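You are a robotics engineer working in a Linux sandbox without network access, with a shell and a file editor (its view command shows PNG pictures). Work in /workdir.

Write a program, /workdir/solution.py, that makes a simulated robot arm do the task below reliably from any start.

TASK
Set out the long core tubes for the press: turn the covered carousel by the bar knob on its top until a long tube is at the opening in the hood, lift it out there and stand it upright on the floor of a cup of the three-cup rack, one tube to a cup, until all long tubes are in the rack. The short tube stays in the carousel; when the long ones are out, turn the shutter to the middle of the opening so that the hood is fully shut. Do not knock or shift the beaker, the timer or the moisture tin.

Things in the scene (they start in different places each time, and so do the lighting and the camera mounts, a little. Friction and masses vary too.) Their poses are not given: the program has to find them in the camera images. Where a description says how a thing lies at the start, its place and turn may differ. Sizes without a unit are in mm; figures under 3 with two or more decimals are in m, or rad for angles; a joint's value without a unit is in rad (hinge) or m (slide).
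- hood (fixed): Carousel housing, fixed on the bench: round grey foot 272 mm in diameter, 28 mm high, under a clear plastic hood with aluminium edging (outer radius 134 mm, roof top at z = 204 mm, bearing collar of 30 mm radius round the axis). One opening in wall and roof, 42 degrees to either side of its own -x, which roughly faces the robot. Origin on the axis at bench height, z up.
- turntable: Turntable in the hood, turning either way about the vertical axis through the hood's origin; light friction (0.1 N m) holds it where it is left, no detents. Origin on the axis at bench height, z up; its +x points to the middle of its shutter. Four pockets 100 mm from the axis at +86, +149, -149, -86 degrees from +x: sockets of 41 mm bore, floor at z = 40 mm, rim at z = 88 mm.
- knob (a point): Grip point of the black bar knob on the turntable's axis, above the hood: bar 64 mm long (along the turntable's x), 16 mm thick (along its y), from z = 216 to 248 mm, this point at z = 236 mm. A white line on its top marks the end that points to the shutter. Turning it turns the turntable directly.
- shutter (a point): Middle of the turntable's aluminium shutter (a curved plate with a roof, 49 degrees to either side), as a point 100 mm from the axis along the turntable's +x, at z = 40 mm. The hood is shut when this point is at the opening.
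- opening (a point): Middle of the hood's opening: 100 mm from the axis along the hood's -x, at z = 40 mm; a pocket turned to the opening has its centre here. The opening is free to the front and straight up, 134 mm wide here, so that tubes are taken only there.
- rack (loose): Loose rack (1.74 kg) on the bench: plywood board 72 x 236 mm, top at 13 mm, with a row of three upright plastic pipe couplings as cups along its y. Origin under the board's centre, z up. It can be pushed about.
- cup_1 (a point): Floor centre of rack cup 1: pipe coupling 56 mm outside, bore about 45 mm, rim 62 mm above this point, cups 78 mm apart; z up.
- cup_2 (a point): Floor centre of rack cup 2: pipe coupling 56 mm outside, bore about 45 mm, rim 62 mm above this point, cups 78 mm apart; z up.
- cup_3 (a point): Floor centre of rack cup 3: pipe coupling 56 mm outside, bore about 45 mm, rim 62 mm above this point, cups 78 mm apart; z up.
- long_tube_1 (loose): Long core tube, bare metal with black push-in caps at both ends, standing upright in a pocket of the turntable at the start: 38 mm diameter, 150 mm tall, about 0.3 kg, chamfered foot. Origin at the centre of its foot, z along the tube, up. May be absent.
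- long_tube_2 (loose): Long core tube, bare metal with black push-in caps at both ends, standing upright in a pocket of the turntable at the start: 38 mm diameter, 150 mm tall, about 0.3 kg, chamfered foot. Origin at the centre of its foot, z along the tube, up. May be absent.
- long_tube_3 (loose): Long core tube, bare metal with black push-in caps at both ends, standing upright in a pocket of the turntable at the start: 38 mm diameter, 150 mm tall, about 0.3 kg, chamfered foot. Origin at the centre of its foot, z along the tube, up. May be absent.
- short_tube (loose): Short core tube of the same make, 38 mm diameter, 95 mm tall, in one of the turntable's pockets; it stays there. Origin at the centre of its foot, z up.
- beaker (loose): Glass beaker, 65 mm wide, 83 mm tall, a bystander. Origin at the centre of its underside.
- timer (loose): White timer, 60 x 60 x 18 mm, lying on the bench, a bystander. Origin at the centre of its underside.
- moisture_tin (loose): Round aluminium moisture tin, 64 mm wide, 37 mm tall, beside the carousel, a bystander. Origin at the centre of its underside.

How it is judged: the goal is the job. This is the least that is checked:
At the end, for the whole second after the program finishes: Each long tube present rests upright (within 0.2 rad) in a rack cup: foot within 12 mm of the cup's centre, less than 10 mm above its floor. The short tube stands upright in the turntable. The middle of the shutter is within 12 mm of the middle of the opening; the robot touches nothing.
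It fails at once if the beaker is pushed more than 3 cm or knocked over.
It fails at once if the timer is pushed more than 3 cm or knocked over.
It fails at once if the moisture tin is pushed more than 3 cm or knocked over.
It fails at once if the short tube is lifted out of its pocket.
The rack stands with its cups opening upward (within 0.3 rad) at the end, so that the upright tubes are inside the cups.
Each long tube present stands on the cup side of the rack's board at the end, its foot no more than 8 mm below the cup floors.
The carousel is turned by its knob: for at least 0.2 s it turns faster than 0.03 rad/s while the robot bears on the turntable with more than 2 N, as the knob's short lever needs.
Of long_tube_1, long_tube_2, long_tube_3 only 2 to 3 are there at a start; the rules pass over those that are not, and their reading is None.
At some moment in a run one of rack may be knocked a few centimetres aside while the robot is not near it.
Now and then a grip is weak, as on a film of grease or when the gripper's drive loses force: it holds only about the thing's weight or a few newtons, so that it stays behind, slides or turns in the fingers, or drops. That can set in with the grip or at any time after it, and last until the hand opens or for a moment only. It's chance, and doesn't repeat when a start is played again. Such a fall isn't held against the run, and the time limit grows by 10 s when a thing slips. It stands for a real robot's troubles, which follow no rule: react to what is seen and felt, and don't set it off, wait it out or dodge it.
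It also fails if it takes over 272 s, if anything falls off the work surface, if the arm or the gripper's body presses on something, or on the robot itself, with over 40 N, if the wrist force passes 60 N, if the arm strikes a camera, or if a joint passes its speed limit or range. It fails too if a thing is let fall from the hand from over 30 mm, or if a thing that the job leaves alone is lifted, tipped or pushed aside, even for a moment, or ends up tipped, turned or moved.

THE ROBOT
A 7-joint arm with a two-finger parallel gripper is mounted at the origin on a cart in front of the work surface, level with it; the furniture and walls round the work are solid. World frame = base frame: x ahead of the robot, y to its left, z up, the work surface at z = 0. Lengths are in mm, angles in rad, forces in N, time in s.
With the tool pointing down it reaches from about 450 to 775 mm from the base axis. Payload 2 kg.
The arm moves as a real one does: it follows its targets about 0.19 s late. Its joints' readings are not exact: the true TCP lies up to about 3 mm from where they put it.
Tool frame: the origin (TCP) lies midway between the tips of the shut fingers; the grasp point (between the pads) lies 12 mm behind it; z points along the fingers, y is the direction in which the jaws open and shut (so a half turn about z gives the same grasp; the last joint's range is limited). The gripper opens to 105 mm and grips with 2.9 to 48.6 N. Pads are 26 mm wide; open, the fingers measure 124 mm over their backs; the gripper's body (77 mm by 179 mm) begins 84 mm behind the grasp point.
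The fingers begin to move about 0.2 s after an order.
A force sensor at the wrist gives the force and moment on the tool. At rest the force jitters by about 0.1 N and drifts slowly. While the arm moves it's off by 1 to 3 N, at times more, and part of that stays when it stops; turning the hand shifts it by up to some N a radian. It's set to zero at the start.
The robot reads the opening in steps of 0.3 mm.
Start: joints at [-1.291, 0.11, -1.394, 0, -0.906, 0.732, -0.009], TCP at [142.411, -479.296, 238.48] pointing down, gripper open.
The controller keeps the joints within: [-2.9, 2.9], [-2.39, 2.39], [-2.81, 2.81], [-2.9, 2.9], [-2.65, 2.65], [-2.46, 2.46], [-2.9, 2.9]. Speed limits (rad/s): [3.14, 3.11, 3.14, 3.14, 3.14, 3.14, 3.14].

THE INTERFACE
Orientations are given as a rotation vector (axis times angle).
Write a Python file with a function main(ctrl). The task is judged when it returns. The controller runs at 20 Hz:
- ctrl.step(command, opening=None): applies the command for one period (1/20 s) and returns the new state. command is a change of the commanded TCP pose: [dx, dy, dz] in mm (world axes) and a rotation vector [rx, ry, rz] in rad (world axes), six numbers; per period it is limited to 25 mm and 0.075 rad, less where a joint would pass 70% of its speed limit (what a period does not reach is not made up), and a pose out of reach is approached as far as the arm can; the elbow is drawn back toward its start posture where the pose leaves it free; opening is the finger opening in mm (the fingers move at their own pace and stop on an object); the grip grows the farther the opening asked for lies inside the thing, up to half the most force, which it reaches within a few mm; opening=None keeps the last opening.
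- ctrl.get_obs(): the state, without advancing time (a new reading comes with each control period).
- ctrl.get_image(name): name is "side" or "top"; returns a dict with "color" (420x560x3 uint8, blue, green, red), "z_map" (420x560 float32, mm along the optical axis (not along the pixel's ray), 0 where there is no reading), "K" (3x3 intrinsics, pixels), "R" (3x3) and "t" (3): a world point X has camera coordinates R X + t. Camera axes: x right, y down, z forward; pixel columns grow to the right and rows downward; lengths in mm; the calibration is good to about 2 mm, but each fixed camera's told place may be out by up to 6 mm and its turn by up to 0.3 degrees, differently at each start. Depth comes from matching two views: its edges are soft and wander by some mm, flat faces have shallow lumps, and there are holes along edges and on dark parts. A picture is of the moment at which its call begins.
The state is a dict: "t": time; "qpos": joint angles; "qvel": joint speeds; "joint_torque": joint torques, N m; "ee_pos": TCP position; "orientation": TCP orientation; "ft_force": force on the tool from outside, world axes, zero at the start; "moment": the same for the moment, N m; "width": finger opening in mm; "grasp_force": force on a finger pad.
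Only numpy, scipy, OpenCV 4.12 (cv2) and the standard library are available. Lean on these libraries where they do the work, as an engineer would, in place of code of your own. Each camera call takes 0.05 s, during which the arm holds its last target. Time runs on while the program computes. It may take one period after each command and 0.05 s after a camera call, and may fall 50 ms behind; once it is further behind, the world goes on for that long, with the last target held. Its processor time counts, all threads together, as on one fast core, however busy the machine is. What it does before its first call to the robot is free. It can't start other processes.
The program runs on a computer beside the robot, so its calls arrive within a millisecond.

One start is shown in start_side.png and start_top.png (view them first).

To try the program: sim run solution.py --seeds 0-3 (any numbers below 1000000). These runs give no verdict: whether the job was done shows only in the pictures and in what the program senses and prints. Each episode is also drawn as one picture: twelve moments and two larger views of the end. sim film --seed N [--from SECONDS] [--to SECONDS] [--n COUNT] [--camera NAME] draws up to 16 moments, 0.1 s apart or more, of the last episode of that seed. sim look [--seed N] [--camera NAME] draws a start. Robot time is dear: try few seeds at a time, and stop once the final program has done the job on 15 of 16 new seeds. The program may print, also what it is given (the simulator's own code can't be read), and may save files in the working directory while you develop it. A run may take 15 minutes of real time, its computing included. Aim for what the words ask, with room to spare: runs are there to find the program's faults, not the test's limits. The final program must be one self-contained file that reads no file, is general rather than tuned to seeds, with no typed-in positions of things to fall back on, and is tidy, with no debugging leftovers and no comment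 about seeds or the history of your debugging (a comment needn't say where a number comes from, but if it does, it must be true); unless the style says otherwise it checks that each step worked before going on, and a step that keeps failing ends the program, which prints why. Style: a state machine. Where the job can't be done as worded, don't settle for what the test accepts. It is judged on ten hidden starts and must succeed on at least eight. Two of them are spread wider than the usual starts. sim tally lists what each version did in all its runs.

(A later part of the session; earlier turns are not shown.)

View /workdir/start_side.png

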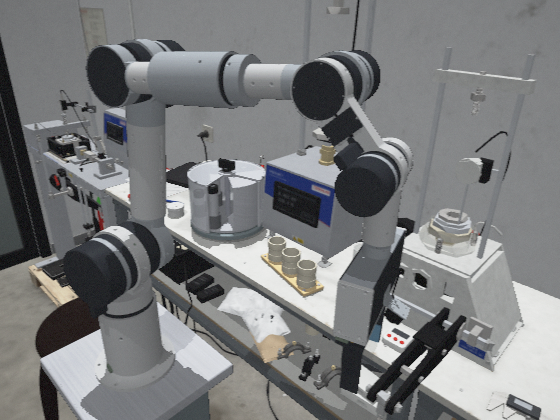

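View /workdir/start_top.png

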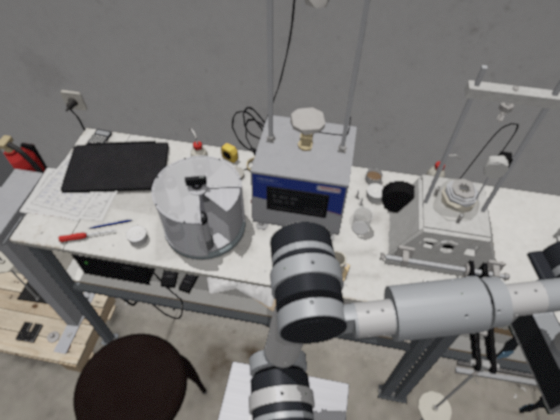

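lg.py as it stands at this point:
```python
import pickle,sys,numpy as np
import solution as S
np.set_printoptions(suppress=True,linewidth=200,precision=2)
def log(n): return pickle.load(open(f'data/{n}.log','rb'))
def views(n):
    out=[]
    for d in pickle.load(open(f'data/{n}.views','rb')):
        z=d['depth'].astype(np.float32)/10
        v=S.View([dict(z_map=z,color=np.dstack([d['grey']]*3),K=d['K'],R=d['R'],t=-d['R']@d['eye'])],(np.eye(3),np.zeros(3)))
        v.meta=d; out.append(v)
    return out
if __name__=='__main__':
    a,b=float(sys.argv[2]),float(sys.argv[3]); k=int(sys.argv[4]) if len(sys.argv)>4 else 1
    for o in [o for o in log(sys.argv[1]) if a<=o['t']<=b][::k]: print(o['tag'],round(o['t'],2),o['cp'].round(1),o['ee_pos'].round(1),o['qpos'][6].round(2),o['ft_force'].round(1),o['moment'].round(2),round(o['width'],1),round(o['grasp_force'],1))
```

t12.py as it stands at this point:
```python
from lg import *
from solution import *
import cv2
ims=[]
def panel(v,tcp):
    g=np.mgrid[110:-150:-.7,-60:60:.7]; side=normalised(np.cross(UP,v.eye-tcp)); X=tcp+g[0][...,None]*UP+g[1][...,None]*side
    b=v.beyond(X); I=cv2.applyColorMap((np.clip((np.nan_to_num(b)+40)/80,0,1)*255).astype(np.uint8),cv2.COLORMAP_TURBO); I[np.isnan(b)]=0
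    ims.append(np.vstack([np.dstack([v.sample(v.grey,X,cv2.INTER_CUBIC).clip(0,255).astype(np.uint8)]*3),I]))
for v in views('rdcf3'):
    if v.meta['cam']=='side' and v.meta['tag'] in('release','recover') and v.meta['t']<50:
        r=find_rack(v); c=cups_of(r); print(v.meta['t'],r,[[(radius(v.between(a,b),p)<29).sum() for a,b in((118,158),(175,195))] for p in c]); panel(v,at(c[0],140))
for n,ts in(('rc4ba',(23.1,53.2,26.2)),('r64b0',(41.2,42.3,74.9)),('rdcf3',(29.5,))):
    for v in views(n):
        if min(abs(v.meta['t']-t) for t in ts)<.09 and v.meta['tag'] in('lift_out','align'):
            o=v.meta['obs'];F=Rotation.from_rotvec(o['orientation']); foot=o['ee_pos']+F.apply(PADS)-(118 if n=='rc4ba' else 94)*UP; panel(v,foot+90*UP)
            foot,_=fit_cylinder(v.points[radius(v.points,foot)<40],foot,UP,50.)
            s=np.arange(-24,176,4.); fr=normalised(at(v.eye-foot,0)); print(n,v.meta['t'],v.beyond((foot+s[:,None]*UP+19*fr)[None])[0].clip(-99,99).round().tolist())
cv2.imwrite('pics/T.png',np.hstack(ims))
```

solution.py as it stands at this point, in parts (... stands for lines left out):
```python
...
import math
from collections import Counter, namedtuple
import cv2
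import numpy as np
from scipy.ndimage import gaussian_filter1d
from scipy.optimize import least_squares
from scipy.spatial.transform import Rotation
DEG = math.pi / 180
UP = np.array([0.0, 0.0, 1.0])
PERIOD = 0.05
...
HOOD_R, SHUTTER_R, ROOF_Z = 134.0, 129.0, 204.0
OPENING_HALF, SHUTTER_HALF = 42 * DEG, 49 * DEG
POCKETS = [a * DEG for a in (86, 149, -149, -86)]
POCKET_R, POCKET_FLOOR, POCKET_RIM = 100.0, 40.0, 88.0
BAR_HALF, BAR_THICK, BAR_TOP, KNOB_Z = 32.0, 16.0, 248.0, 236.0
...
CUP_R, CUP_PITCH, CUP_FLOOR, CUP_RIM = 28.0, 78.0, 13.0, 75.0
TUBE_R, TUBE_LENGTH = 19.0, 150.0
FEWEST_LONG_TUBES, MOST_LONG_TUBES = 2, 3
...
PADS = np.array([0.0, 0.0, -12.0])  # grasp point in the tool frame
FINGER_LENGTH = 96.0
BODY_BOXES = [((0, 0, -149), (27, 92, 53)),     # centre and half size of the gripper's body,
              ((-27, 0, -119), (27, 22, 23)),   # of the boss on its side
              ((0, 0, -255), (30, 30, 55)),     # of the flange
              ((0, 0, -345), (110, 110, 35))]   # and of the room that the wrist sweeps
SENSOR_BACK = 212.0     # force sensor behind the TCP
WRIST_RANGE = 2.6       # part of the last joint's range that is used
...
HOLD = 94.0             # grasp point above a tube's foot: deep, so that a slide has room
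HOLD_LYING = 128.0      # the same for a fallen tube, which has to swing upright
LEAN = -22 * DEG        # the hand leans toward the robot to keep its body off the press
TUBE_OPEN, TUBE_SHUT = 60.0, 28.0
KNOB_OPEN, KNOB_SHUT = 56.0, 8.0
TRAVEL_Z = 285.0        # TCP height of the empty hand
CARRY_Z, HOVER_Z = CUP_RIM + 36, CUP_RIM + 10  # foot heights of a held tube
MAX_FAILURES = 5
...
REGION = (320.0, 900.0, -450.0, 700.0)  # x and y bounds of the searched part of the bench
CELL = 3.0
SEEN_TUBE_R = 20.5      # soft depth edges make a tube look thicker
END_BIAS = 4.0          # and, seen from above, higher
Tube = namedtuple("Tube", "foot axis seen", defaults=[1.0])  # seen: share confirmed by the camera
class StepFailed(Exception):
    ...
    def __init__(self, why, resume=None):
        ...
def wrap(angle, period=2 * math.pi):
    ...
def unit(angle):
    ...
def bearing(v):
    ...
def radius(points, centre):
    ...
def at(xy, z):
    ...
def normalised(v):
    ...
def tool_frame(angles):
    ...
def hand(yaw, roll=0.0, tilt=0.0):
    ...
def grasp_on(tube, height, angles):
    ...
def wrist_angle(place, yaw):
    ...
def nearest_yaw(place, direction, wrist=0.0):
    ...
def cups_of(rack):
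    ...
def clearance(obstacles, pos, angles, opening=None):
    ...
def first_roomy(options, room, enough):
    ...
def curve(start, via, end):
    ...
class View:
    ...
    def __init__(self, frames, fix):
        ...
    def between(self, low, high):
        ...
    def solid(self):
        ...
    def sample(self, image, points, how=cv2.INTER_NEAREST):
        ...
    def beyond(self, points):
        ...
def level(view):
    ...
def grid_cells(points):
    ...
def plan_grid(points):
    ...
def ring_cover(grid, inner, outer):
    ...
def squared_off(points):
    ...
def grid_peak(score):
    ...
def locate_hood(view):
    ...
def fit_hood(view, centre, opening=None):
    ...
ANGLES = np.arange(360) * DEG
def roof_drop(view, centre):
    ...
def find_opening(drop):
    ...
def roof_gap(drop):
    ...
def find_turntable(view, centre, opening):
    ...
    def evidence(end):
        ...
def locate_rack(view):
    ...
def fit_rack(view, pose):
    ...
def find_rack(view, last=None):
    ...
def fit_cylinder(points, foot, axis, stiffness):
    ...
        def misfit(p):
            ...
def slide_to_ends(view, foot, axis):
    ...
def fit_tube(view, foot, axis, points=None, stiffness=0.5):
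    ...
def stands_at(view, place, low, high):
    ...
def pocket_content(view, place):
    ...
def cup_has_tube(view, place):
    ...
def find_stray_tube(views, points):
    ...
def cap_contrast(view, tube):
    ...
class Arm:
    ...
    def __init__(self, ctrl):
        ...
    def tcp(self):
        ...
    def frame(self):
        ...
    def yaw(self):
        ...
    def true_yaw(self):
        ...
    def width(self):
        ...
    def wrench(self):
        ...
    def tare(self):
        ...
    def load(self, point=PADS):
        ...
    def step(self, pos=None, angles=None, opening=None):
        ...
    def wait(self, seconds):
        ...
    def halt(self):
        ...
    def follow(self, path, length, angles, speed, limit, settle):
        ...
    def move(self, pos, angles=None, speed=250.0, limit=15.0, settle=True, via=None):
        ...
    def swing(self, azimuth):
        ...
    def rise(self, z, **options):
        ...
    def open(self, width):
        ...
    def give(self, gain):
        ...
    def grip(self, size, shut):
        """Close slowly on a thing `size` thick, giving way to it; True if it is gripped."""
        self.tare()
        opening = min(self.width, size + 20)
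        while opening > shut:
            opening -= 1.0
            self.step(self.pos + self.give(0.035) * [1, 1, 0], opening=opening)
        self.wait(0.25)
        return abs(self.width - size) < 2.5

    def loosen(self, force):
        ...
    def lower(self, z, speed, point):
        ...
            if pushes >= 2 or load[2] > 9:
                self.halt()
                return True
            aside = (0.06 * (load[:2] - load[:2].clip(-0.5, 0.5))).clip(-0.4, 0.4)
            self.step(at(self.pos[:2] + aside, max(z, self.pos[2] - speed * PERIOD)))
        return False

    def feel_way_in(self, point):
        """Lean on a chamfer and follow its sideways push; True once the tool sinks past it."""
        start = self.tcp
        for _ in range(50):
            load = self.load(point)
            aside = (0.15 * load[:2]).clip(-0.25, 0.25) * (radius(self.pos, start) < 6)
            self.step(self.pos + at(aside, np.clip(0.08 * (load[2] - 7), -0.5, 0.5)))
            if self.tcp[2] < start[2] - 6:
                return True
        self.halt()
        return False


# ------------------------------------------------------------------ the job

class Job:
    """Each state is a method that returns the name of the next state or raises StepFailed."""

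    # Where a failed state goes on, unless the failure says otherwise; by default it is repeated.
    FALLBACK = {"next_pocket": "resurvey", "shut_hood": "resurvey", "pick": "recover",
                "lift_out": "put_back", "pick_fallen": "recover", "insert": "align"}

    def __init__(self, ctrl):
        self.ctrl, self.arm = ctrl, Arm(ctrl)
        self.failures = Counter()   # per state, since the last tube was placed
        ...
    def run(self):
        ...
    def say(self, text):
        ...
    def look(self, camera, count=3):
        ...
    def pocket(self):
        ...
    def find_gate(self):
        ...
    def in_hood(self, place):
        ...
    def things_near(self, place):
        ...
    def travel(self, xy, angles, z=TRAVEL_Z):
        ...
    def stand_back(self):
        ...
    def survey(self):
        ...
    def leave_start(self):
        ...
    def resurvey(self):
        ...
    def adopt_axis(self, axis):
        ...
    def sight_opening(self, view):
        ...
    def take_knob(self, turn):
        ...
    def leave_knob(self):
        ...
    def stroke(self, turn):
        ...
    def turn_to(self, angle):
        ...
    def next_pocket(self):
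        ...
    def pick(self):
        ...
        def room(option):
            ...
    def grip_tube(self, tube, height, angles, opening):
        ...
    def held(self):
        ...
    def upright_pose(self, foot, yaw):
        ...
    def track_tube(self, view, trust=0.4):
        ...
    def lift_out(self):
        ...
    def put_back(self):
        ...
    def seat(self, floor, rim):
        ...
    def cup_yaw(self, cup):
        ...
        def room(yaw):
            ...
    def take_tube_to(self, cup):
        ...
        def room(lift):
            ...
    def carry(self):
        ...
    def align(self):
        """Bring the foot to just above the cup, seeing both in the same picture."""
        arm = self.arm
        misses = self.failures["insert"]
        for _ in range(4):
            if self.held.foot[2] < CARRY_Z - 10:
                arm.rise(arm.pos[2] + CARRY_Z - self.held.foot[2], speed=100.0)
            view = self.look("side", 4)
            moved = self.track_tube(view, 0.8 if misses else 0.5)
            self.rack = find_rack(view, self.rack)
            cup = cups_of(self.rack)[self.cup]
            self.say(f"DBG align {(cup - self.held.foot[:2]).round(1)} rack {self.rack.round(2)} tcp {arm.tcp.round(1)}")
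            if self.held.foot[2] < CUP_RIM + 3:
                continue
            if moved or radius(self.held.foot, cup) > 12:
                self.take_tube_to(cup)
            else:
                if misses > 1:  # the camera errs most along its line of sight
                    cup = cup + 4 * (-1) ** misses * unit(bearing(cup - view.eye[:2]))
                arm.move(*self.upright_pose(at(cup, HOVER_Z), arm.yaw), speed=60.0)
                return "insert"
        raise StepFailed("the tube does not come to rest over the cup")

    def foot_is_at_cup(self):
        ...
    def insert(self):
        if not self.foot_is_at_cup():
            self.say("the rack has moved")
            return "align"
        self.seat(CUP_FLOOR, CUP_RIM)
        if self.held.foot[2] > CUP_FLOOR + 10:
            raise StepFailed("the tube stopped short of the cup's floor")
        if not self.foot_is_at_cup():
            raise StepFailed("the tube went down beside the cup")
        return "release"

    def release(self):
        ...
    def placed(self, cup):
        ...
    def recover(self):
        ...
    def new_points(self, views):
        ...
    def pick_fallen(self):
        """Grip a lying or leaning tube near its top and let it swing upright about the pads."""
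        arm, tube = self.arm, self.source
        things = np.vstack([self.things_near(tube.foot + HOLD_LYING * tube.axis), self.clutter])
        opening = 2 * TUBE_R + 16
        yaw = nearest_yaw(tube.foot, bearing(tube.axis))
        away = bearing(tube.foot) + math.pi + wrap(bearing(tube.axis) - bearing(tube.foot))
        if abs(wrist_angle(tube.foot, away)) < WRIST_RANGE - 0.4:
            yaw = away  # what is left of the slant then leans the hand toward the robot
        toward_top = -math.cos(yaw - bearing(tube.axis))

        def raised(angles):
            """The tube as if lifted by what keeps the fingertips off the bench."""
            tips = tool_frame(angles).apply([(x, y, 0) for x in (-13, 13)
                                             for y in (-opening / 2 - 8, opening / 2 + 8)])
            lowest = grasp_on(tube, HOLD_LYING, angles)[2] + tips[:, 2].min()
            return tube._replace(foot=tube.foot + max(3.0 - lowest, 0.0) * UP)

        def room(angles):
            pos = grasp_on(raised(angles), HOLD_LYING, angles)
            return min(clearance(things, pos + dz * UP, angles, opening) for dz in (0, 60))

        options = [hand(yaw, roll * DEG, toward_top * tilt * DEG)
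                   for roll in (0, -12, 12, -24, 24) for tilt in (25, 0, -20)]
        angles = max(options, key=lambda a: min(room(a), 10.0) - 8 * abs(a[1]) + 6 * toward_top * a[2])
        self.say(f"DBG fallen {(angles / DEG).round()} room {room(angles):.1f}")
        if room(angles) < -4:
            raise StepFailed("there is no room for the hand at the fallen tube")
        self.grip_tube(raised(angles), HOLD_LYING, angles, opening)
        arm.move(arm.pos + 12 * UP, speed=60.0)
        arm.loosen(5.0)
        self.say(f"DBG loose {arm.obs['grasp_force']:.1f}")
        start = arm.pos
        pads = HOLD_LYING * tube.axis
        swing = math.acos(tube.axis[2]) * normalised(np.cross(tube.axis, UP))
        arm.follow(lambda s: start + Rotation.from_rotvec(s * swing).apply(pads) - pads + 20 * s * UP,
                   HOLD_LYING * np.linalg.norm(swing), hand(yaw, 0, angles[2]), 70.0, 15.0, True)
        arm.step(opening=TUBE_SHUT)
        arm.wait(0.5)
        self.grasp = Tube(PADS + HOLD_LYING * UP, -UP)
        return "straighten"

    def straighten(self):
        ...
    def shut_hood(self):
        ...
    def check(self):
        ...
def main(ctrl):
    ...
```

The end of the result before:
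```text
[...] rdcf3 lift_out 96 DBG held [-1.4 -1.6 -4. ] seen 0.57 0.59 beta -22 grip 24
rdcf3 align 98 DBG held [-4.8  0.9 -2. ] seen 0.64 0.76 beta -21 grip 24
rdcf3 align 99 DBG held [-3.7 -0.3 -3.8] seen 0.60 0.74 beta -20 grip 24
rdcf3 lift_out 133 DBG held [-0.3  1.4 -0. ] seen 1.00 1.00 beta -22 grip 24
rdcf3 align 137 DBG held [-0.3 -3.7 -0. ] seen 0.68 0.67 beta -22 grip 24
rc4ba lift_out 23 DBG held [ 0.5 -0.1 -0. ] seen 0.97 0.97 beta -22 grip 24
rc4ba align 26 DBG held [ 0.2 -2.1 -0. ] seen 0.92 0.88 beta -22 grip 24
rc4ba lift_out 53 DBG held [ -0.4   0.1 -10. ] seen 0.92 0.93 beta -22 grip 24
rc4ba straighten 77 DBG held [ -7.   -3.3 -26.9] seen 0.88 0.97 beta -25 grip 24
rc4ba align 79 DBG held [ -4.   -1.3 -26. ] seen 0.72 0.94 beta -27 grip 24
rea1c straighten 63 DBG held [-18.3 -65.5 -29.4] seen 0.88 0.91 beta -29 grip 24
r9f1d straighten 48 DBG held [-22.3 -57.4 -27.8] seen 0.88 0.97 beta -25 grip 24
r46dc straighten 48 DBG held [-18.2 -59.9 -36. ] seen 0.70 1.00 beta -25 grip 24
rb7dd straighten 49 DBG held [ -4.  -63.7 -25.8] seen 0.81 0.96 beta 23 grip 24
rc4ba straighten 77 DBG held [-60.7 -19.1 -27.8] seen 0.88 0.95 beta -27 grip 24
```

```bash
cd /workdir; python3 - <<'E'
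s=open('solution.py').read()
def rep(a,b):
    global s
    assert s.count(a)==1,a
    s=s.replace(a,b)
rep('''            self.say("the rack has moved")
            return "align"
''','''            raise StepFailed("the rack has moved")
''')
rep("arm.move(arm.pos + 12 * UP, speed=60.0)","arm.move(arm.pos + 8 * UP, speed=60.0)")
rep("- pads + 20 * s * UP,","- pads + 6 * s * UP,")
open('solution.py','w').write(s)
E
cat > knobweak.py <<'E'
_stroke = Job.stroke
def _sw(self, turn):
    if not hasattr(self, 'kw'):
        self.kw = 0; st = self.arm.step
        def step(pos=None, angles=None, opening=None):
            self.kw += 1
            st(pos, angles, 26.0 if self.kw == 18 else opening)
        self.arm.step = step
    return _stroke(self, turn)
if LO == 46: Job.stroke = _sw
E
rm -f data/claim*; (cat solution.py hook.py; echo "MODES=[(1,2,200),(9,10,3),(20,21,200),(46,47,8)]"; cat modes.py slip.py knobweak.py) > dev.py; time sim run dev.py --seeds 20-23
```

```text
seed 20: ran (55.32 s, 0.37 s of it while the program computed)
  peaks (forces smoothed over 0.04 s; joint_speed as a share of its limit): {'wrist_N': 13.56, 'joint_speed': 0.45}
  printed:
    MODE 46 47 8
    LOG data/r485f
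    [   0.6 s] carousel at [564. 386.], opening at -115 deg, shutter 73 deg from it
    [  11.7 s] the knob did not follow the hand; gripping it again
    [  18.9 s] pocket at 86 deg: long
    [  20.2 s] DBG pick yaw -10 h 94.0 room 15.6 axis [564.5 386.1]
    [  29.8 s] DBG held [ 3.3  2.6 -0. ] seen 0.97 0.96 beta -22 grip 24
    [  29.9 s] DBG cup yaw 0 room 32.6
    [  30.0 s] DBG lift 0 room 15.7
    FORCED SLIP at 31.1333 [503. 139. 196.] 47
    [  32.2 s] DBG held [ -1.1   2.3 -38. ] seen 0.86 0.97 beta -22 grip 24
    [  32.2 s] DBG align [ 0.9 -3.6] rack [501.33 104.37   1.91] tcp [531.1  32.3 195.1]
    [  33.3 s] DBG held [-0.6  1.4  2. ] seen 0.92 0.96 beta -22 grip 24
    [  33.3 s] DBG align [ 1.3 -2.1] rack [501.31 104.32   1.91] tcp [531.   30.2 230.6]
    [  35.8 s] DBG rim [531.2  30.9  70.2]
    [  38.3 s] DBG seat [530.5  30.9  70.2]
    [  38.5 s] DBG held [-0.9 -0.6 -4. ] seen 0.96 0.99 beta -22 grip 24
    [  38.5 s] insert: the tube stopped short of the cup's floor
    [  40.0 s] DBG held [-0.9  0.3  0. ] seen 0.96 0.97 beta -22 grip 24
    [  40.0 s] DBG align [-1.7  0.5] rack [501.53 104.37   1.92] tcp [535.7  27.8 231.8]
    [  42.4 s] DBG rim [531.6  31.3  69.9]
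    [  45.0 s] DBG seat [531.3  31.3  69.9]
    [  45.1 s] DBG held [-1.5 -0.   0. ] seen 0.96 0.98 beta -22 grip 24
    [  45.1 s] insert: the tube stopped short of the cup's floor
    [  46.6 s] DBG held [-1.2 -0.3 -2. ] seen 0.88 0.90 beta -22 grip 24
    [  46.6 s] DBG align [-2.5 -0.7] rack [501.4  104.14   1.91] tcp [537.1  28.7 231.8]
    [  52.0 s] DBG seat [531.6  33.   13.7]
    [  53.9 s] a tube stands in cup 1
    [  53.9 s] done: 1 long tubes are in the rack and the hood is shut
    WEAK 31.3833 31.7333
seed 21: ran (97.54 s, 0.89 s of it while the program computed)
  peaks (forces smoothed over 0.04 s; joint_speed as a share of its limit): {'wrist_N': 10.31, 'joint_speed': 0.41}
  printed:
    MODE 20 21 200
    LOG data/r2785
    [   0.7 s] carousel at [578. 397.], opening at -122 deg, shutter -3 deg from it
    [  13.8 s] pocket at -86 deg: short
    [  16.6 s] pocket at -149 deg: long
    [  17.8 s] DBG pick yaw 0 h 94.0 room 18.2 axis [577.6 395.1]
    FORCED SLIP at 28.425 [528. 314. 184.] 21
    [  28.8 s] DBG held [-1.   2.1 -6. ] seen 0.90 0.91 beta -22 grip 24
    [  28.9 s] DBG cup yaw 0 room 41.0
    [  29.1 s] DBG lift 0 room 17.6
    [  32.0 s] align: the held tube is not seen
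    [  37.1 s] the tube is at [514. 315.  47.], 13 deg from upright
    [  37.2 s] DBG fallen [308.  12.   0.] room 10.7
    [  45.8 s] pick_fallen: the tube is not between the fingers
    [  52.0 s] the tube is at [516. 313.  68.], 16 deg from upright
    [  52.2 s] DBG fallen [311.  12.  25.] room 4.4
    [  61.9 s] pick_fallen: the tube is not between the fingers
    [  68.0 s] the tube is at [515. 318.  68.], 14 deg from upright
    [  68.1 s] DBG fallen [315.   0.   0.] room 4.8
    [  81.7 s] DBG loose 5.8
    [  84.3 s] DBG held [10.4 -8.4  0.8] seen 0.71 0.72 beta -10 grip 24
    [  85.1 s] DBG held [-0.6  0.2 -0. ] seen 0.75 0.75 beta -10 grip 24
    [  85.2 s] DBG cup yaw 0 room 41.5
    [  85.3 s] DBG lift 0 room 30.3
    [  88.8 s] DBG held [-2.   0.4 -0. ] seen 0.84 0.90 beta -10 grip 24
    [  88.8 s] DBG align [ 0.9 -0.9] rack [ 446.52 -113.93    1.85] tcp [ 460.6 -187.3  227.4]
    [  94.2 s] DBG seat [ 468.  -189.2   13.2]
    [  96.2 s] a tube stands in cup 1
    [  96.2 s] done: 1 long tubes are in the rack and the hood is shut
    WEAK 29.1 31.85
seed 22: ran (49.04 s, 0.49 s of it while the program computed)
  peaks (forces smoothed over 0.04 s; joint_speed as a share of its limit): {'wrist_N': 11.64, 'joint_speed': 0.46}
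  printed:
    MODE 1 2 200
    LOG data/r4cc3
    [   0.7 s] carousel at [567. 369.], opening at -113 deg, shutter 64 deg from it
    [  12.1 s] pocket at 86 deg: empty
    [  14.8 s] pocket at 149 deg: long
    [  16.1 s] DBG pick yaw -30 h 106.0 room 13.6 axis [565.1 368.7]
    FORCED SLIP at 23.0583 [529. 279. 136.] 1
    [  24.4 s] DBG held [ -1.1   0.4 -62. ] seen 0.83 0.83 beta -22 grip 0
    [  24.4 s] lift_out: the grip on the tube is weak
    [  26.3 s] DBG seat [525.1 276.   40.1]
    [  29.0 s] DBG pick yaw -30 h 106.0 room 13.6 axis [565.1 368.7]
    [  37.3 s] DBG held [-0.7  0.5  0. ] seen 0.93 0.94 beta -22 grip 24
    [  37.5 s] DBG cup yaw 0 room 58.7
    [  37.6 s] DBG lift 0 room 21.5
    [  40.2 s] DBG held [ 1.3 -1.8  0. ] seen 0.86 0.87 beta -22 grip 24
    [  40.2 s] DBG align [0.1 0.9] rack [506.51 -24.52   1.33] tcp [ 492.1 -100.4  206.1]
    [  45.6 s] DBG seat [ 489.3 -100.2   13.8]
    [  47.7 s] a tube stands in cup 1
    [  47.7 s] done: 1 long tubes are in the rack and the hood is shut
    WEAK 23.3083 24.2583
seed 23: ran (51.68 s, 0.23 s of it while the program computed)
  peaks (forces smoothed over 0.04 s; joint_speed as a share of its limit): {'wrist_N': 12.8, 'joint_speed': 0.49}
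  printed:
    MODE 9 10 3
    LOG data/r89d8
    [   0.7 s] carousel at [577. 397.], opening at -123 deg, shutter 4 deg from it
    [  13.8 s] pocket at 86 deg: short
    [  25.9 s] pocket at 149 deg: long
    [  27.1 s] DBG pick yaw 0 h 94.0 room 20.4 axis [575.  397.5]
    FORCED SLIP at 34.6583 [520. 318. 137.] 10
    [  35.6 s] DBG held [ -1.   -0.6 -52. ] seen 0.86 0.96 beta -22 grip 24
    [  35.6 s] lift_out: the grip on the tube is weak
    [  38.2 s] DBG seat [522.7 313.4  41.5]
    [  40.9 s] DBG pick yaw 0 h 94.0 room 20.4 axis [575.  397.5]
    [  49.3 s] DBG held [-1.4  1.   0. ] seen 0.98 0.99 beta -22 grip 24
    [  49.5 s] carry: the rack is not seen
    [  49.9 s] carry: the rack is not seen
    [  50.3 s] carry: the rack is not seen
    [  50.3 s] giving up, because 'carry' keeps failing: the rack is not seen
    WEAK 34.9083 35.0083
seed 20 drawn, picture: /workdir/pics/film_40_20.png
seed 21 drawn, picture: /workdir/pics/film_40_21.png
seed 22 drawn, picture: /workdir/pics/film_40_22.png
seed 23 drawn, picture: /workdir/pics/film_40_23.png
4 run

real	3m25.012s
user	0m0.065s
sys	0m0.011s
```

```bash
cd /workdir; python3 lg.py r485f 39.8 42.6 5; python3 - <<'E'
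from lg import *
from solution import *
import cv2
L=log('r485f')
for o in L[::25]:
    if o['t']>26: print(o['tag'],round(o['t'],1),(o['ee_pos']-o['cp']).round(1),((Rotation.from_rotvec(o['orientation'])*tool_frame(o['ca']).inv()).as_rotvec()/DEG).round(2),o['qpos'].round(2))
V=views('r89d8'); v=V[-1]; r=locate_rack(v); print(r)
for b in(r,):
    points=v.between(24,65); points=points[radius(points,r)<130]; cups=cups_of(r); own=np.argmin([radius(points,c) for c in cups],0); out=points[:,:2]-cups[own]
    facing = abs(wrap(bearing(out) - bearing(v.eye[:2] - cups[own]))) < 70 * DEG; use=facing&(abs(np.hypot(*out.T)-28)<4); print(np.bincount(own[use]),np.bincount(own[facing]))
W=[x for x in views('r2785') if x.meta['tag']=='recover']
g=lambda v,a,b,c,d:cv2.resize(v.grey[a:b,c:d].astype(np.uint8),None,fx=4,fy=4,interpolation=cv2.INTER_CUBIC)
cv2.imwrite('pics/T.png',np.hstack([g(v,170,320,220,370)]+[g(W[i],130,280,180,280) for i in(0,2,4)]))
E
python3 lg.py r2785 43.8 45.9 4
```

View /workdir/pics/T.png

```text
align 40.04 [535.7  28.1 231.6] [535.7  27.8 232.3] 0.07 [-1.7 -1.3 -4.4] [-0.02  0.55  0.02] 37.5 24.2
align 40.29 [535.   28.  221.8] [535.7  27.9 232.3] 0.07 [-1.6 -0.9 -3.5] [-0.02  0.51  0.02] 37.5 24.2
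align 40.54 [534.1  28.  208.7] [534.2  27.7 220.9] 0.07 [-0.8 -0.5 -4.9] [-0.03  0.55  0.02] 37.5 24.2
align 40.79 [533.9  28.  205.9] [533.7  27.7 209.6] 0.07 [-1.7 -1.4 -3.6] [-0.03  0.57  0.03] 37.5 24.2
align 41.04 [533.9  28.  205.9] [534.   27.7 207. ] 0.07 [-1.5 -1.1 -3.8] [-0.04  0.54  0.01] 37.5 24.2
insert 41.39 [533.9  28.  204.9] [534.   27.7 206.6] 0.07 [-1.3 -1.5 -4. ] [-0.03  0.55  0.03] 37.5 24.2
insert 41.64 [533.9  28.  199.9] [534.   27.7 204. ] 0.07 [-1.5 -1.1 -4.3] [-0.04  0.55  0.01] 37.5 24.2
insert 41.89 [533.9  28.  194.9] [533.9  27.8 199.1] 0.07 [-1.4 -1.9 -3.5] [-0.04  0.55  0.01] 37.5 24.2
insert 42.14 [533.9  28.  189.9] [534.   27.8 194.1] 0.07 [-1.6 -1.5 -4.3] [-0.04  0.55  0.02] 37.5 24.2
insert 42.39 [533.9  28.  184.9] [535.9  28.  191. ] 0.07 [-1.4 -2.   4.2] [-0.34  0.2  -0.02] 37.5 24.1
pick 27.2 [ 0.3 -0.2  0.6] [ 0.01 -0.03 -0.01] [ 0.37  0.16 -1.69  0.25 -0.66  0.33 -0.69]
lift_out 28.5 [ 0.3 -0.3 -3.5] [ 0.01 -0.04 -0.01] [ 0.37  0.16 -1.69  0.25 -0.66  0.33 -0.69]
carry 30.2 [2.8 4.5 0.6] [ 0.01 -0.01  1.11] [ 0.37  0.1  -1.6   0.23 -0.71  0.41 -0.64]
carry 31.4 [-12.6  30.4   2.1] [0.01 0.08 5.55] [ 0.13 -0.17 -1.84 -0.   -0.77  0.33  0.01]
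align 32.9 [ 0.8 -1.1 -1.4] [-0.1  -0.08 -0.02] [ 0.07 -0.16 -1.75 -0.03 -0.78  0.38  0.08]
align 34.4 [ 0.1 -0.3  1.1] [-0.   -0.01 -0.  ] [ 0.06 -0.14 -1.79 -0.03 -0.76  0.35  0.07]
insert 35.7 [2.3 0.1 6.4] [ 0.04 -0.37  0.04] [ 0.06 -0.13 -1.82 -0.03 -0.74  0.32  0.07]
insert 37.0 [-0.4 -0.8  0.9] [ 0.08 -0.   -0.14] [ 0.06 -0.13 -1.81 -0.03 -0.75  0.33  0.07]
insert 38.2 [ 0.1 -0.6  1.3] [ 0.04  0.02 -0.04] [ 0.06 -0.12 -1.81 -0.03 -0.74  0.33  0.07]
align 39.6 [ 0.4 -0.3 -0.6] [-0.09 -0.04  0.07] [ 0.06 -0.14 -1.73 -0.03 -0.78  0.39  0.07]
insert 41.2 [ 0.1 -0.3  0.8] [ 0.02 -0.01 -0.01] [ 0.06 -0.14 -1.78 -0.03 -0.76  0.35  0.07]
insert 42.4 [ 0.8  0.1 -0.2] [ 0.08 -0.45 -0.02] [ 0.06 -0.13 -1.81 -0.03 -0.74  0.32  0.07]
insert 43.7 [-0.6 -0.9  0.8] [-0.    0.02 -0.07] [ 0.06 -0.12 -1.81 -0.03 -0.74  0.33  0.07]
insert 44.9 [ 0.5 -0.4  1.3] [-0.04  0.02  0.02] [ 0.06 -0.12 -1.8  -0.03 -0.74  0.33  0.07]
align 46.3 [ 0.1  0.3 -0.3] [-0.01 -0.    0.07] [ 0.06 -0.14 -1.73 -0.03 -0.78  0.39  0.07]
insert 47.9 [ 0.1 -0.   0.8] [ 0.05 -0.01 -0.  ] [ 0.07 -0.13 -1.78 -0.03 -0.76  0.35  0.08]
insert 49.1 [ 0.2 -0.3  3.4] [-0.   -0.02 -0.  ] [ 0.07 -0.12 -1.81 -0.03 -0.74  0.32  0.08]
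insert 50.4 [ 0.1 -0.2  6.5] [ 0.02 -0.01 -0.01] [ 0.07 -0.09 -1.86 -0.03 -0.71  0.28  0.08]
insert 51.6 [ 0.1 -0.2  3.2] [ 0.02 -0.   -0.01] [ 0.07 -0.07 -1.89 -0.03 -0.69  0.25  0.08]
release 53.0 [ -0.3  -0.5 -31.2] [-0.13  0.22  0.08] [ 0.07 -0.09 -1.85 -0.03 -0.71  0.29  0.08]
None
pick_fallen 43.84 [498.4 338.9 160.3] [498.3 338.8 161.2] -1.66 [-0.5 -0.3 -0. ] [-0.13  0.11  0.  ] 53.9 0.0
pick_fallen 44.04 [498.4 338.9 160.3] [498.5 338.8 161. ] -1.66 [-0.  -0.2 -0.1] [-0.11  0.1   0.  ] 53.9 0.0
pick_fallen 44.24 [498.4 338.9 160.3] [498.6 338.9 161. ] -1.66 [-0.2 -0.4 -0.1] [-0.12  0.1   0.01] 53.9 0.0
pick_fallen 44.44 [498.4 339.  160.3] [498.7 339.  160.9] -1.66 [-0.5 -0.4 -0.2] [-0.11  0.11  0.01] 53.9 0.0
pick_fallen 44.64 [498.4 339.  160.3] [498.8 339.  160.9] -1.66 [-0.2  0.  -0.1] [-0.11  0.1   0.01] 50.6 0.0
pick_fallen 44.84 [498.4 339.  160.3] [498.9 339.1 160.9] -1.66 [-0.3 -0.3 -0.3] [-0.11  0.1   0.02] 46.4 0.0
pick_fallen 45.04 [498.4 339.  160.3] [498.5 338.9 160.7] -1.66 [-0.3 -0.3  0.9] [-0.07  0.11  0.  ] 42.5 1.5
pick_fallen 45.24 [498.3 338.9 160.3] [497.9 338.5 160.5] -1.66 [-1.2 -1.9  1.6] [-0.33  0.29 -0.05] 40.9 22.1
pick_fallen 45.44 [498.1 338.7 160.3] [497.9 338.5 160.5] -1.66 [-0.8 -1.6  1.4] [-0.33  0.28 -0.07] 40.9 22.1
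pick_fallen 45.64 [498.1 338.7 160.3] [497.9 338.5 160.4] -1.66 [-1.4 -1.5  2.4] [-0.29  0.32 -0.05] 40.9 22.1
wait 45.84 [498.1 338.7 160.3] [497.9 338.5 160.4] -1.66 [-1.2 -1.5  2.6] [-0.3   0.34 -0.05] 40.9 22.1
Traceback (most recent call last):
  File "<stdin>", line 9, in <module>
  File "/workdir/solution.py", line 81, in radius
    return np.hypot(points[..., 0] - centre[0], points[..., 1] - centre[1])
                                     ~~~~~~^^^
TypeError: 'NoneType' object is not subscriptable
```

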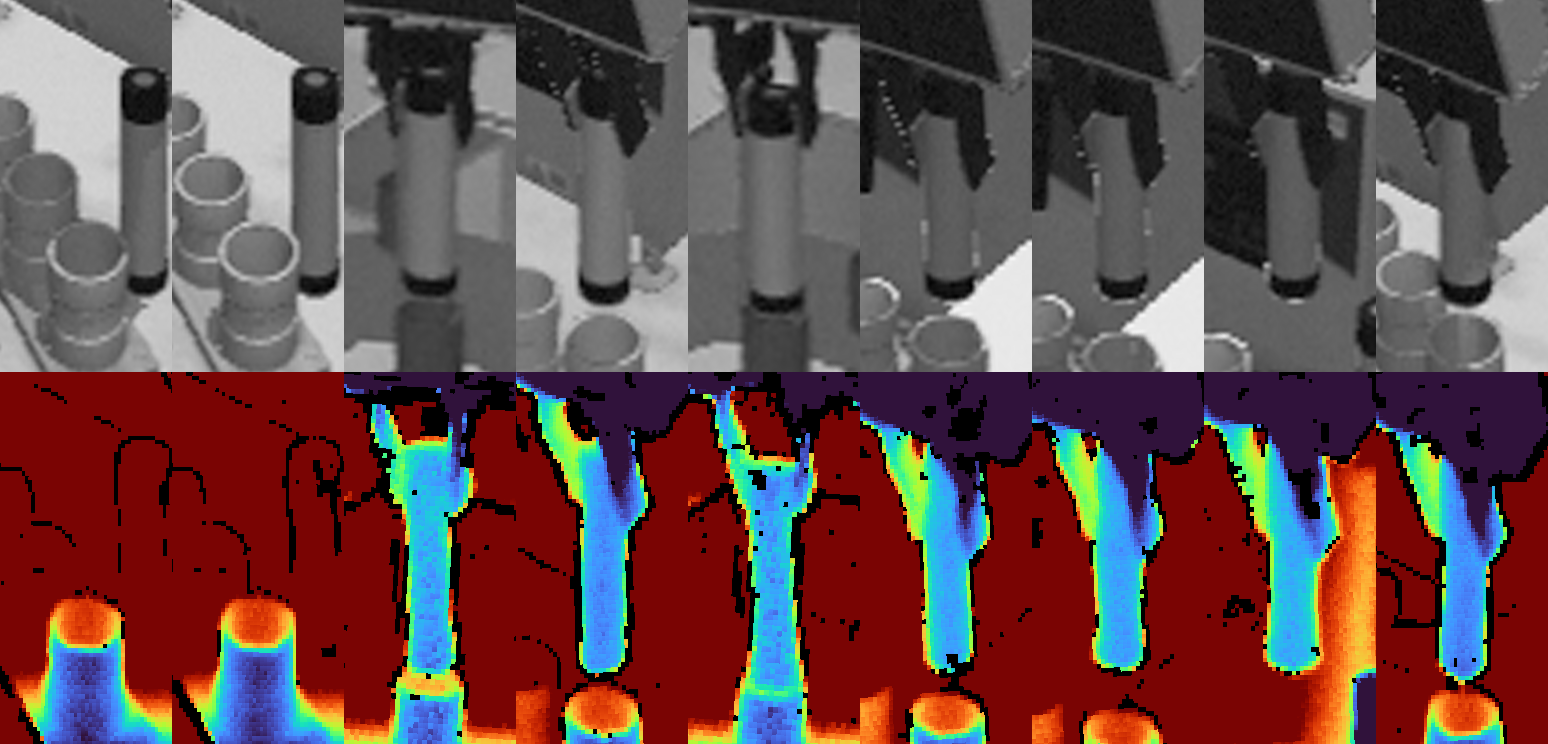

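```bash
cd /workdir; python3 - <<'E'
from lg import *
from solution import *
import cv2
V=views('r89d8')
for v in V: print(v.meta['tag'],v.meta['cam'],round(v.meta['t'],1),locate_rack(v))
v=V[-1]; I=cv2.resize(v.grey[150:350,200:420].astype(np.uint8),None,fx=3,fy=3)
G=plan_grid(v.between(25,81))[::-1,::-1][70:,130:]*255
G=cv2.resize(G.astype(np.uint8),None,fx=4,fy=4,interpolation=0); G=np.pad(G,((0,600-G.shape[0]),(0,0)))
cv2.imwrite('pics/T.png',np.hstack([I,G]))
E
```

View /workdir/pics/T.png

```text
survey top 0.3 None
survey side 0.6 [462.5   37.5    1.68]
next_pocket side 13.8 [462.5   31.5    1.68]
next_pocket side 25.9 [462.5   31.5    1.68]
next_pocket top 26.1 [462.5   34.5    1.68]
lift_out side 35.6 [417.5   40.5    1.68]
recover side 40.7 None
recover top 40.9 None
lift_out side 49.3 None
carry side 49.4 None
carry side 49.9 None
carry side 50.3 None
```

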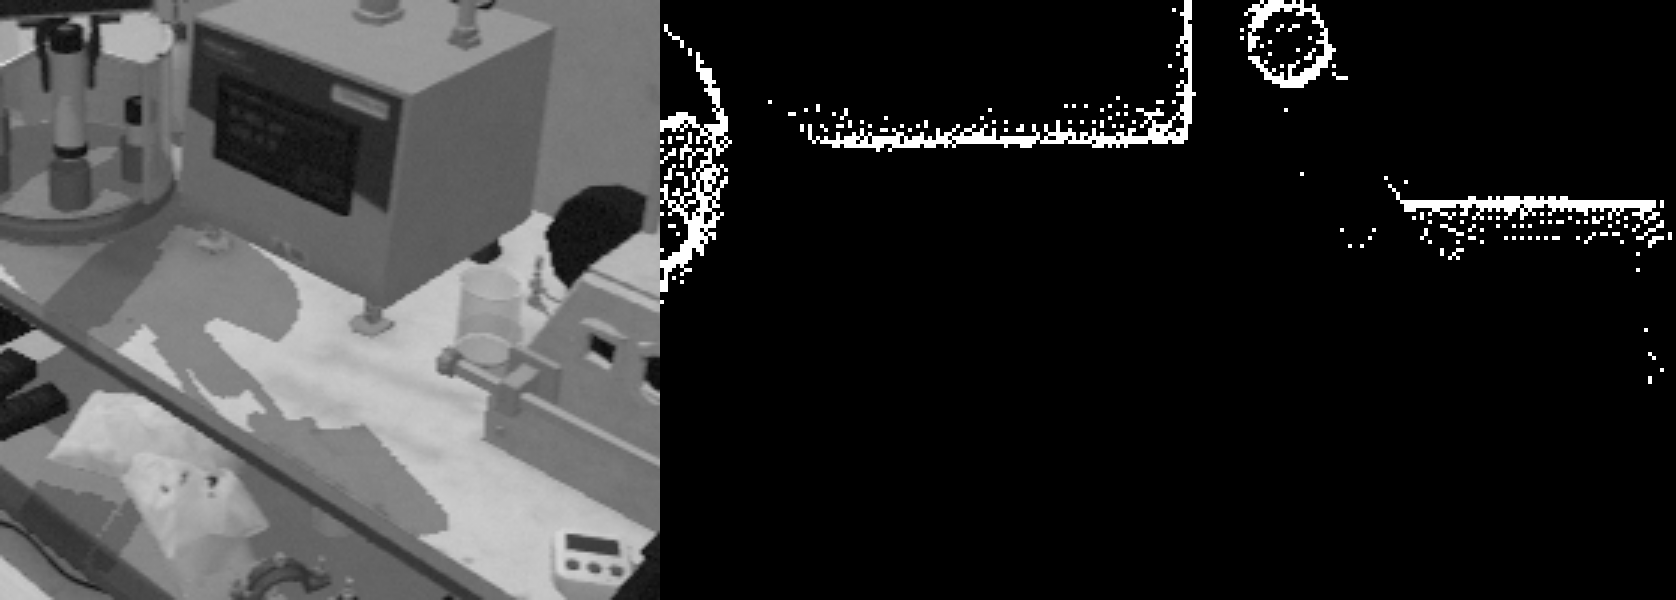

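```bash
cd /workdir; sim film --seed 23 --from 35 --to 37 --n 8
```

```text
picture: /workdir/pics/part_5_23.png
```

View /workdir/pics/part_5_23.png

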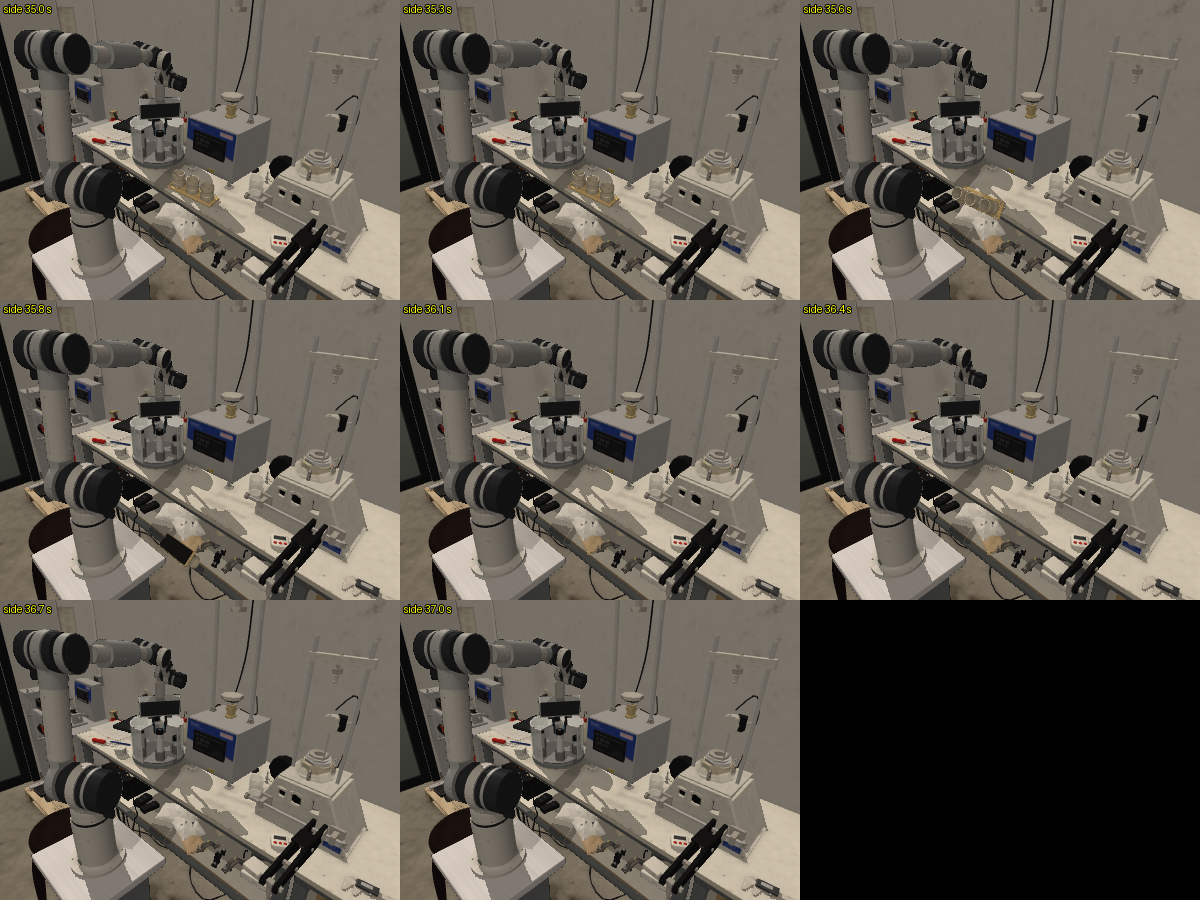

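```bash
cd /workdir; python3 - <<'E'
s=open('solution.py').read()
def rep(a,b):
    global s
    assert s.count(a)==1,a
    s=s.replace(a,b)
def cut(a,b,new):
    global s
    i=s.index(a); j=s.index(b,i)
    s=s[:i]+new+s[j:]
cut("    def feel_way_in","# ------------------------------------------------------------------ the job",'''    def feel_way_in(self, point):
        """Slide lightly over a rim in a spiral; True once the tool sinks into the bore."""
        start, sweep = self.tcp, 0.0
        for _ in range(170):
            press = self.load(point)[2]
            reach = 0.62 * sweep
            if press > 2.5:
                sweep += 0.55 / max(reach, 2.5)
            self.step(at(start[:2] + reach * unit(sweep),
                         self.pos[2] + np.clip(0.07 * (press - 5), -0.5, 0.5)))
            if self.tcp[2] < start[2] - 7:
                self.halt()
                return True
            if reach > 9:
                break
        self.halt()
        return False


''')
rep("        return abs(self.width - size) < 2.5","        return abs(self.width - size) < 0.15 * size")
rep('''                if misses > 1:  # the camera errs most along its line of sight
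                    cup = cup + 4 * (-1) ** misses * unit(bearing(cup - view.eye[:2]))
''','')
rep('''        misses = self.failures["insert"]
''','')
rep("0.8 if misses else 0.5",'0.8 if self.failures["insert"] else 0.5')
open('solution.py','w').write(s)
E
cat > off.py <<'E'
import random
_al = Job.align
def _a(self):
    r = _al(self)
    if not self.failures['insert']:
        a = random.Random(os.urandom(4)).uniform(0, 6.28); print('OFFSET', (6.5*unit(a)).round(1))
        self.arm.move(self.arm.pos + at(6.5*unit(a), 0))
    return r
Job.align = _a
E
cat solution.py hook.py off.py > dev.py; time sim run dev.py --seeds 24-25 | grep -v "held\|yaw\|lift"
```

```text
seed 24: ran (133.05 s, 0.65 s of it while the program computed)
  peaks (forces smoothed over 0.04 s; joint_speed as a share of its limit): {'wrist_N': 19.04, 'joint_speed': 0.44}
  printed:
    LOG data/r6378
    [   0.7 s] carousel at [564. 388.], opening at -114 deg, shutter -8 deg from it
    [  13.6 s] pocket at -86 deg: short
    [  16.4 s] pocket at -149 deg: long
    [  31.7 s] DBG align [ 0.2 -0.3] rack [475.37 -97.69   1.6 ] tcp [ 481.  -174.8  194.2]
    OFFSET [-5.7  3.1]
    [  34.7 s] DBG rim [ 474.2 -173.2   71.6]
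    [  39.8 s] DBG seat [ 476.1 -173.5   13.7]
    [  41.9 s] a tube stands in cup 1
    [  52.5 s] pocket at -211 deg: long
    [  65.0 s] DBG align [-1.4  1. ] rack [426.71 -80.22   1.66] tcp [431.8 -80.1 195.8]
    OFFSET [ 6.1 -2.4]
    [  67.9 s] DBG rim [434.6 -82.9  72.1]
    [  76.5 s] DBG seat [429.4 -81.8  13.8]
    [  78.6 s] a tube stands in cup 2
    [  88.8 s] pocket at -274 deg: long
    [ 102.0 s] DBG align [-0.9 -0.2] rack [426.99 -80.3    1.65] tcp [424.9  -1.7 194.6]
    OFFSET [6.5 0.7]
    [ 105.0 s] DBG rim [429.5  -2.3  72. ]
    [ 113.7 s] DBG seat [428.3   0.9  14.6]
    [ 115.8 s] a tube stands in cup 3
    [ 115.8 s] DBG opening -114.5 [-114. -114. -116. -114. -116. -117. -117.]
    [ 131.6 s] DBG final -3.4
    [ 131.6 s] done: 3 long tubes are in the rack and the hood is shut
seed 25: ran (114.52 s, 0.72 s of it while the program computed)
  peaks (forces smoothed over 0.04 s; joint_speed as a share of its limit): {'wrist_N': 12.18, 'joint_speed': 0.45}
  printed:
    LOG data/re680
    [   0.7 s] carousel at [559. 359.], opening at -120 deg, shutter 60 deg from it
    [  12.3 s] pocket at 86 deg: long
    [  26.1 s] DBG align [1.5 0.1] rack [470.46  -1.14   1.57] tcp [474.  -79.  194.4]
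    OFFSET [-1.2  6.4]
    [  29.1 s] DBG rim [471.4 -74.6  71.6]
    [  34.5 s] DBG seat [471.5 -78.   13.7]
    [  36.6 s] a tube stands in cup 1
    [  46.7 s] pocket at 149 deg: long
    [  58.8 s] DBG align [1.  1.3] rack [471.03  -2.05   1.56] tcp [474.5  -2.2 193.4]
    OFFSET [ 6.4 -1.3]
    [  64.7 s] DBG seat [477.6  -3.5  13.6]
    [  66.8 s] a tube stands in cup 2
    [  76.5 s] pocket at 211 deg: long
    [  88.3 s] DBG align [-0.6 -0.3] rack [471.23  -1.67   1.56] tcp [476.7  77.1 196.5]
    OFFSET [ 6.4 -1.3]
    [  94.2 s] DBG seat [477.3  75.9  13.6]
    [  96.3 s] a tube stands in cup 3
    [  96.3 s] DBG opening -120.5 [-121. -120. -117. -118. -118.]
    [ 113.0 s] DBG final -2.9
    [ 113.0 s] done: 3 long tubes are in the rack and the hood is shut
seed 24 drawn, picture: /workdir/pics/film_42_24.png
seed 25 drawn, picture: /workdir/pics/film_42_25.png
2 run

real	3m58.611s
user	0m0.038s
sys	0m0.020s
```

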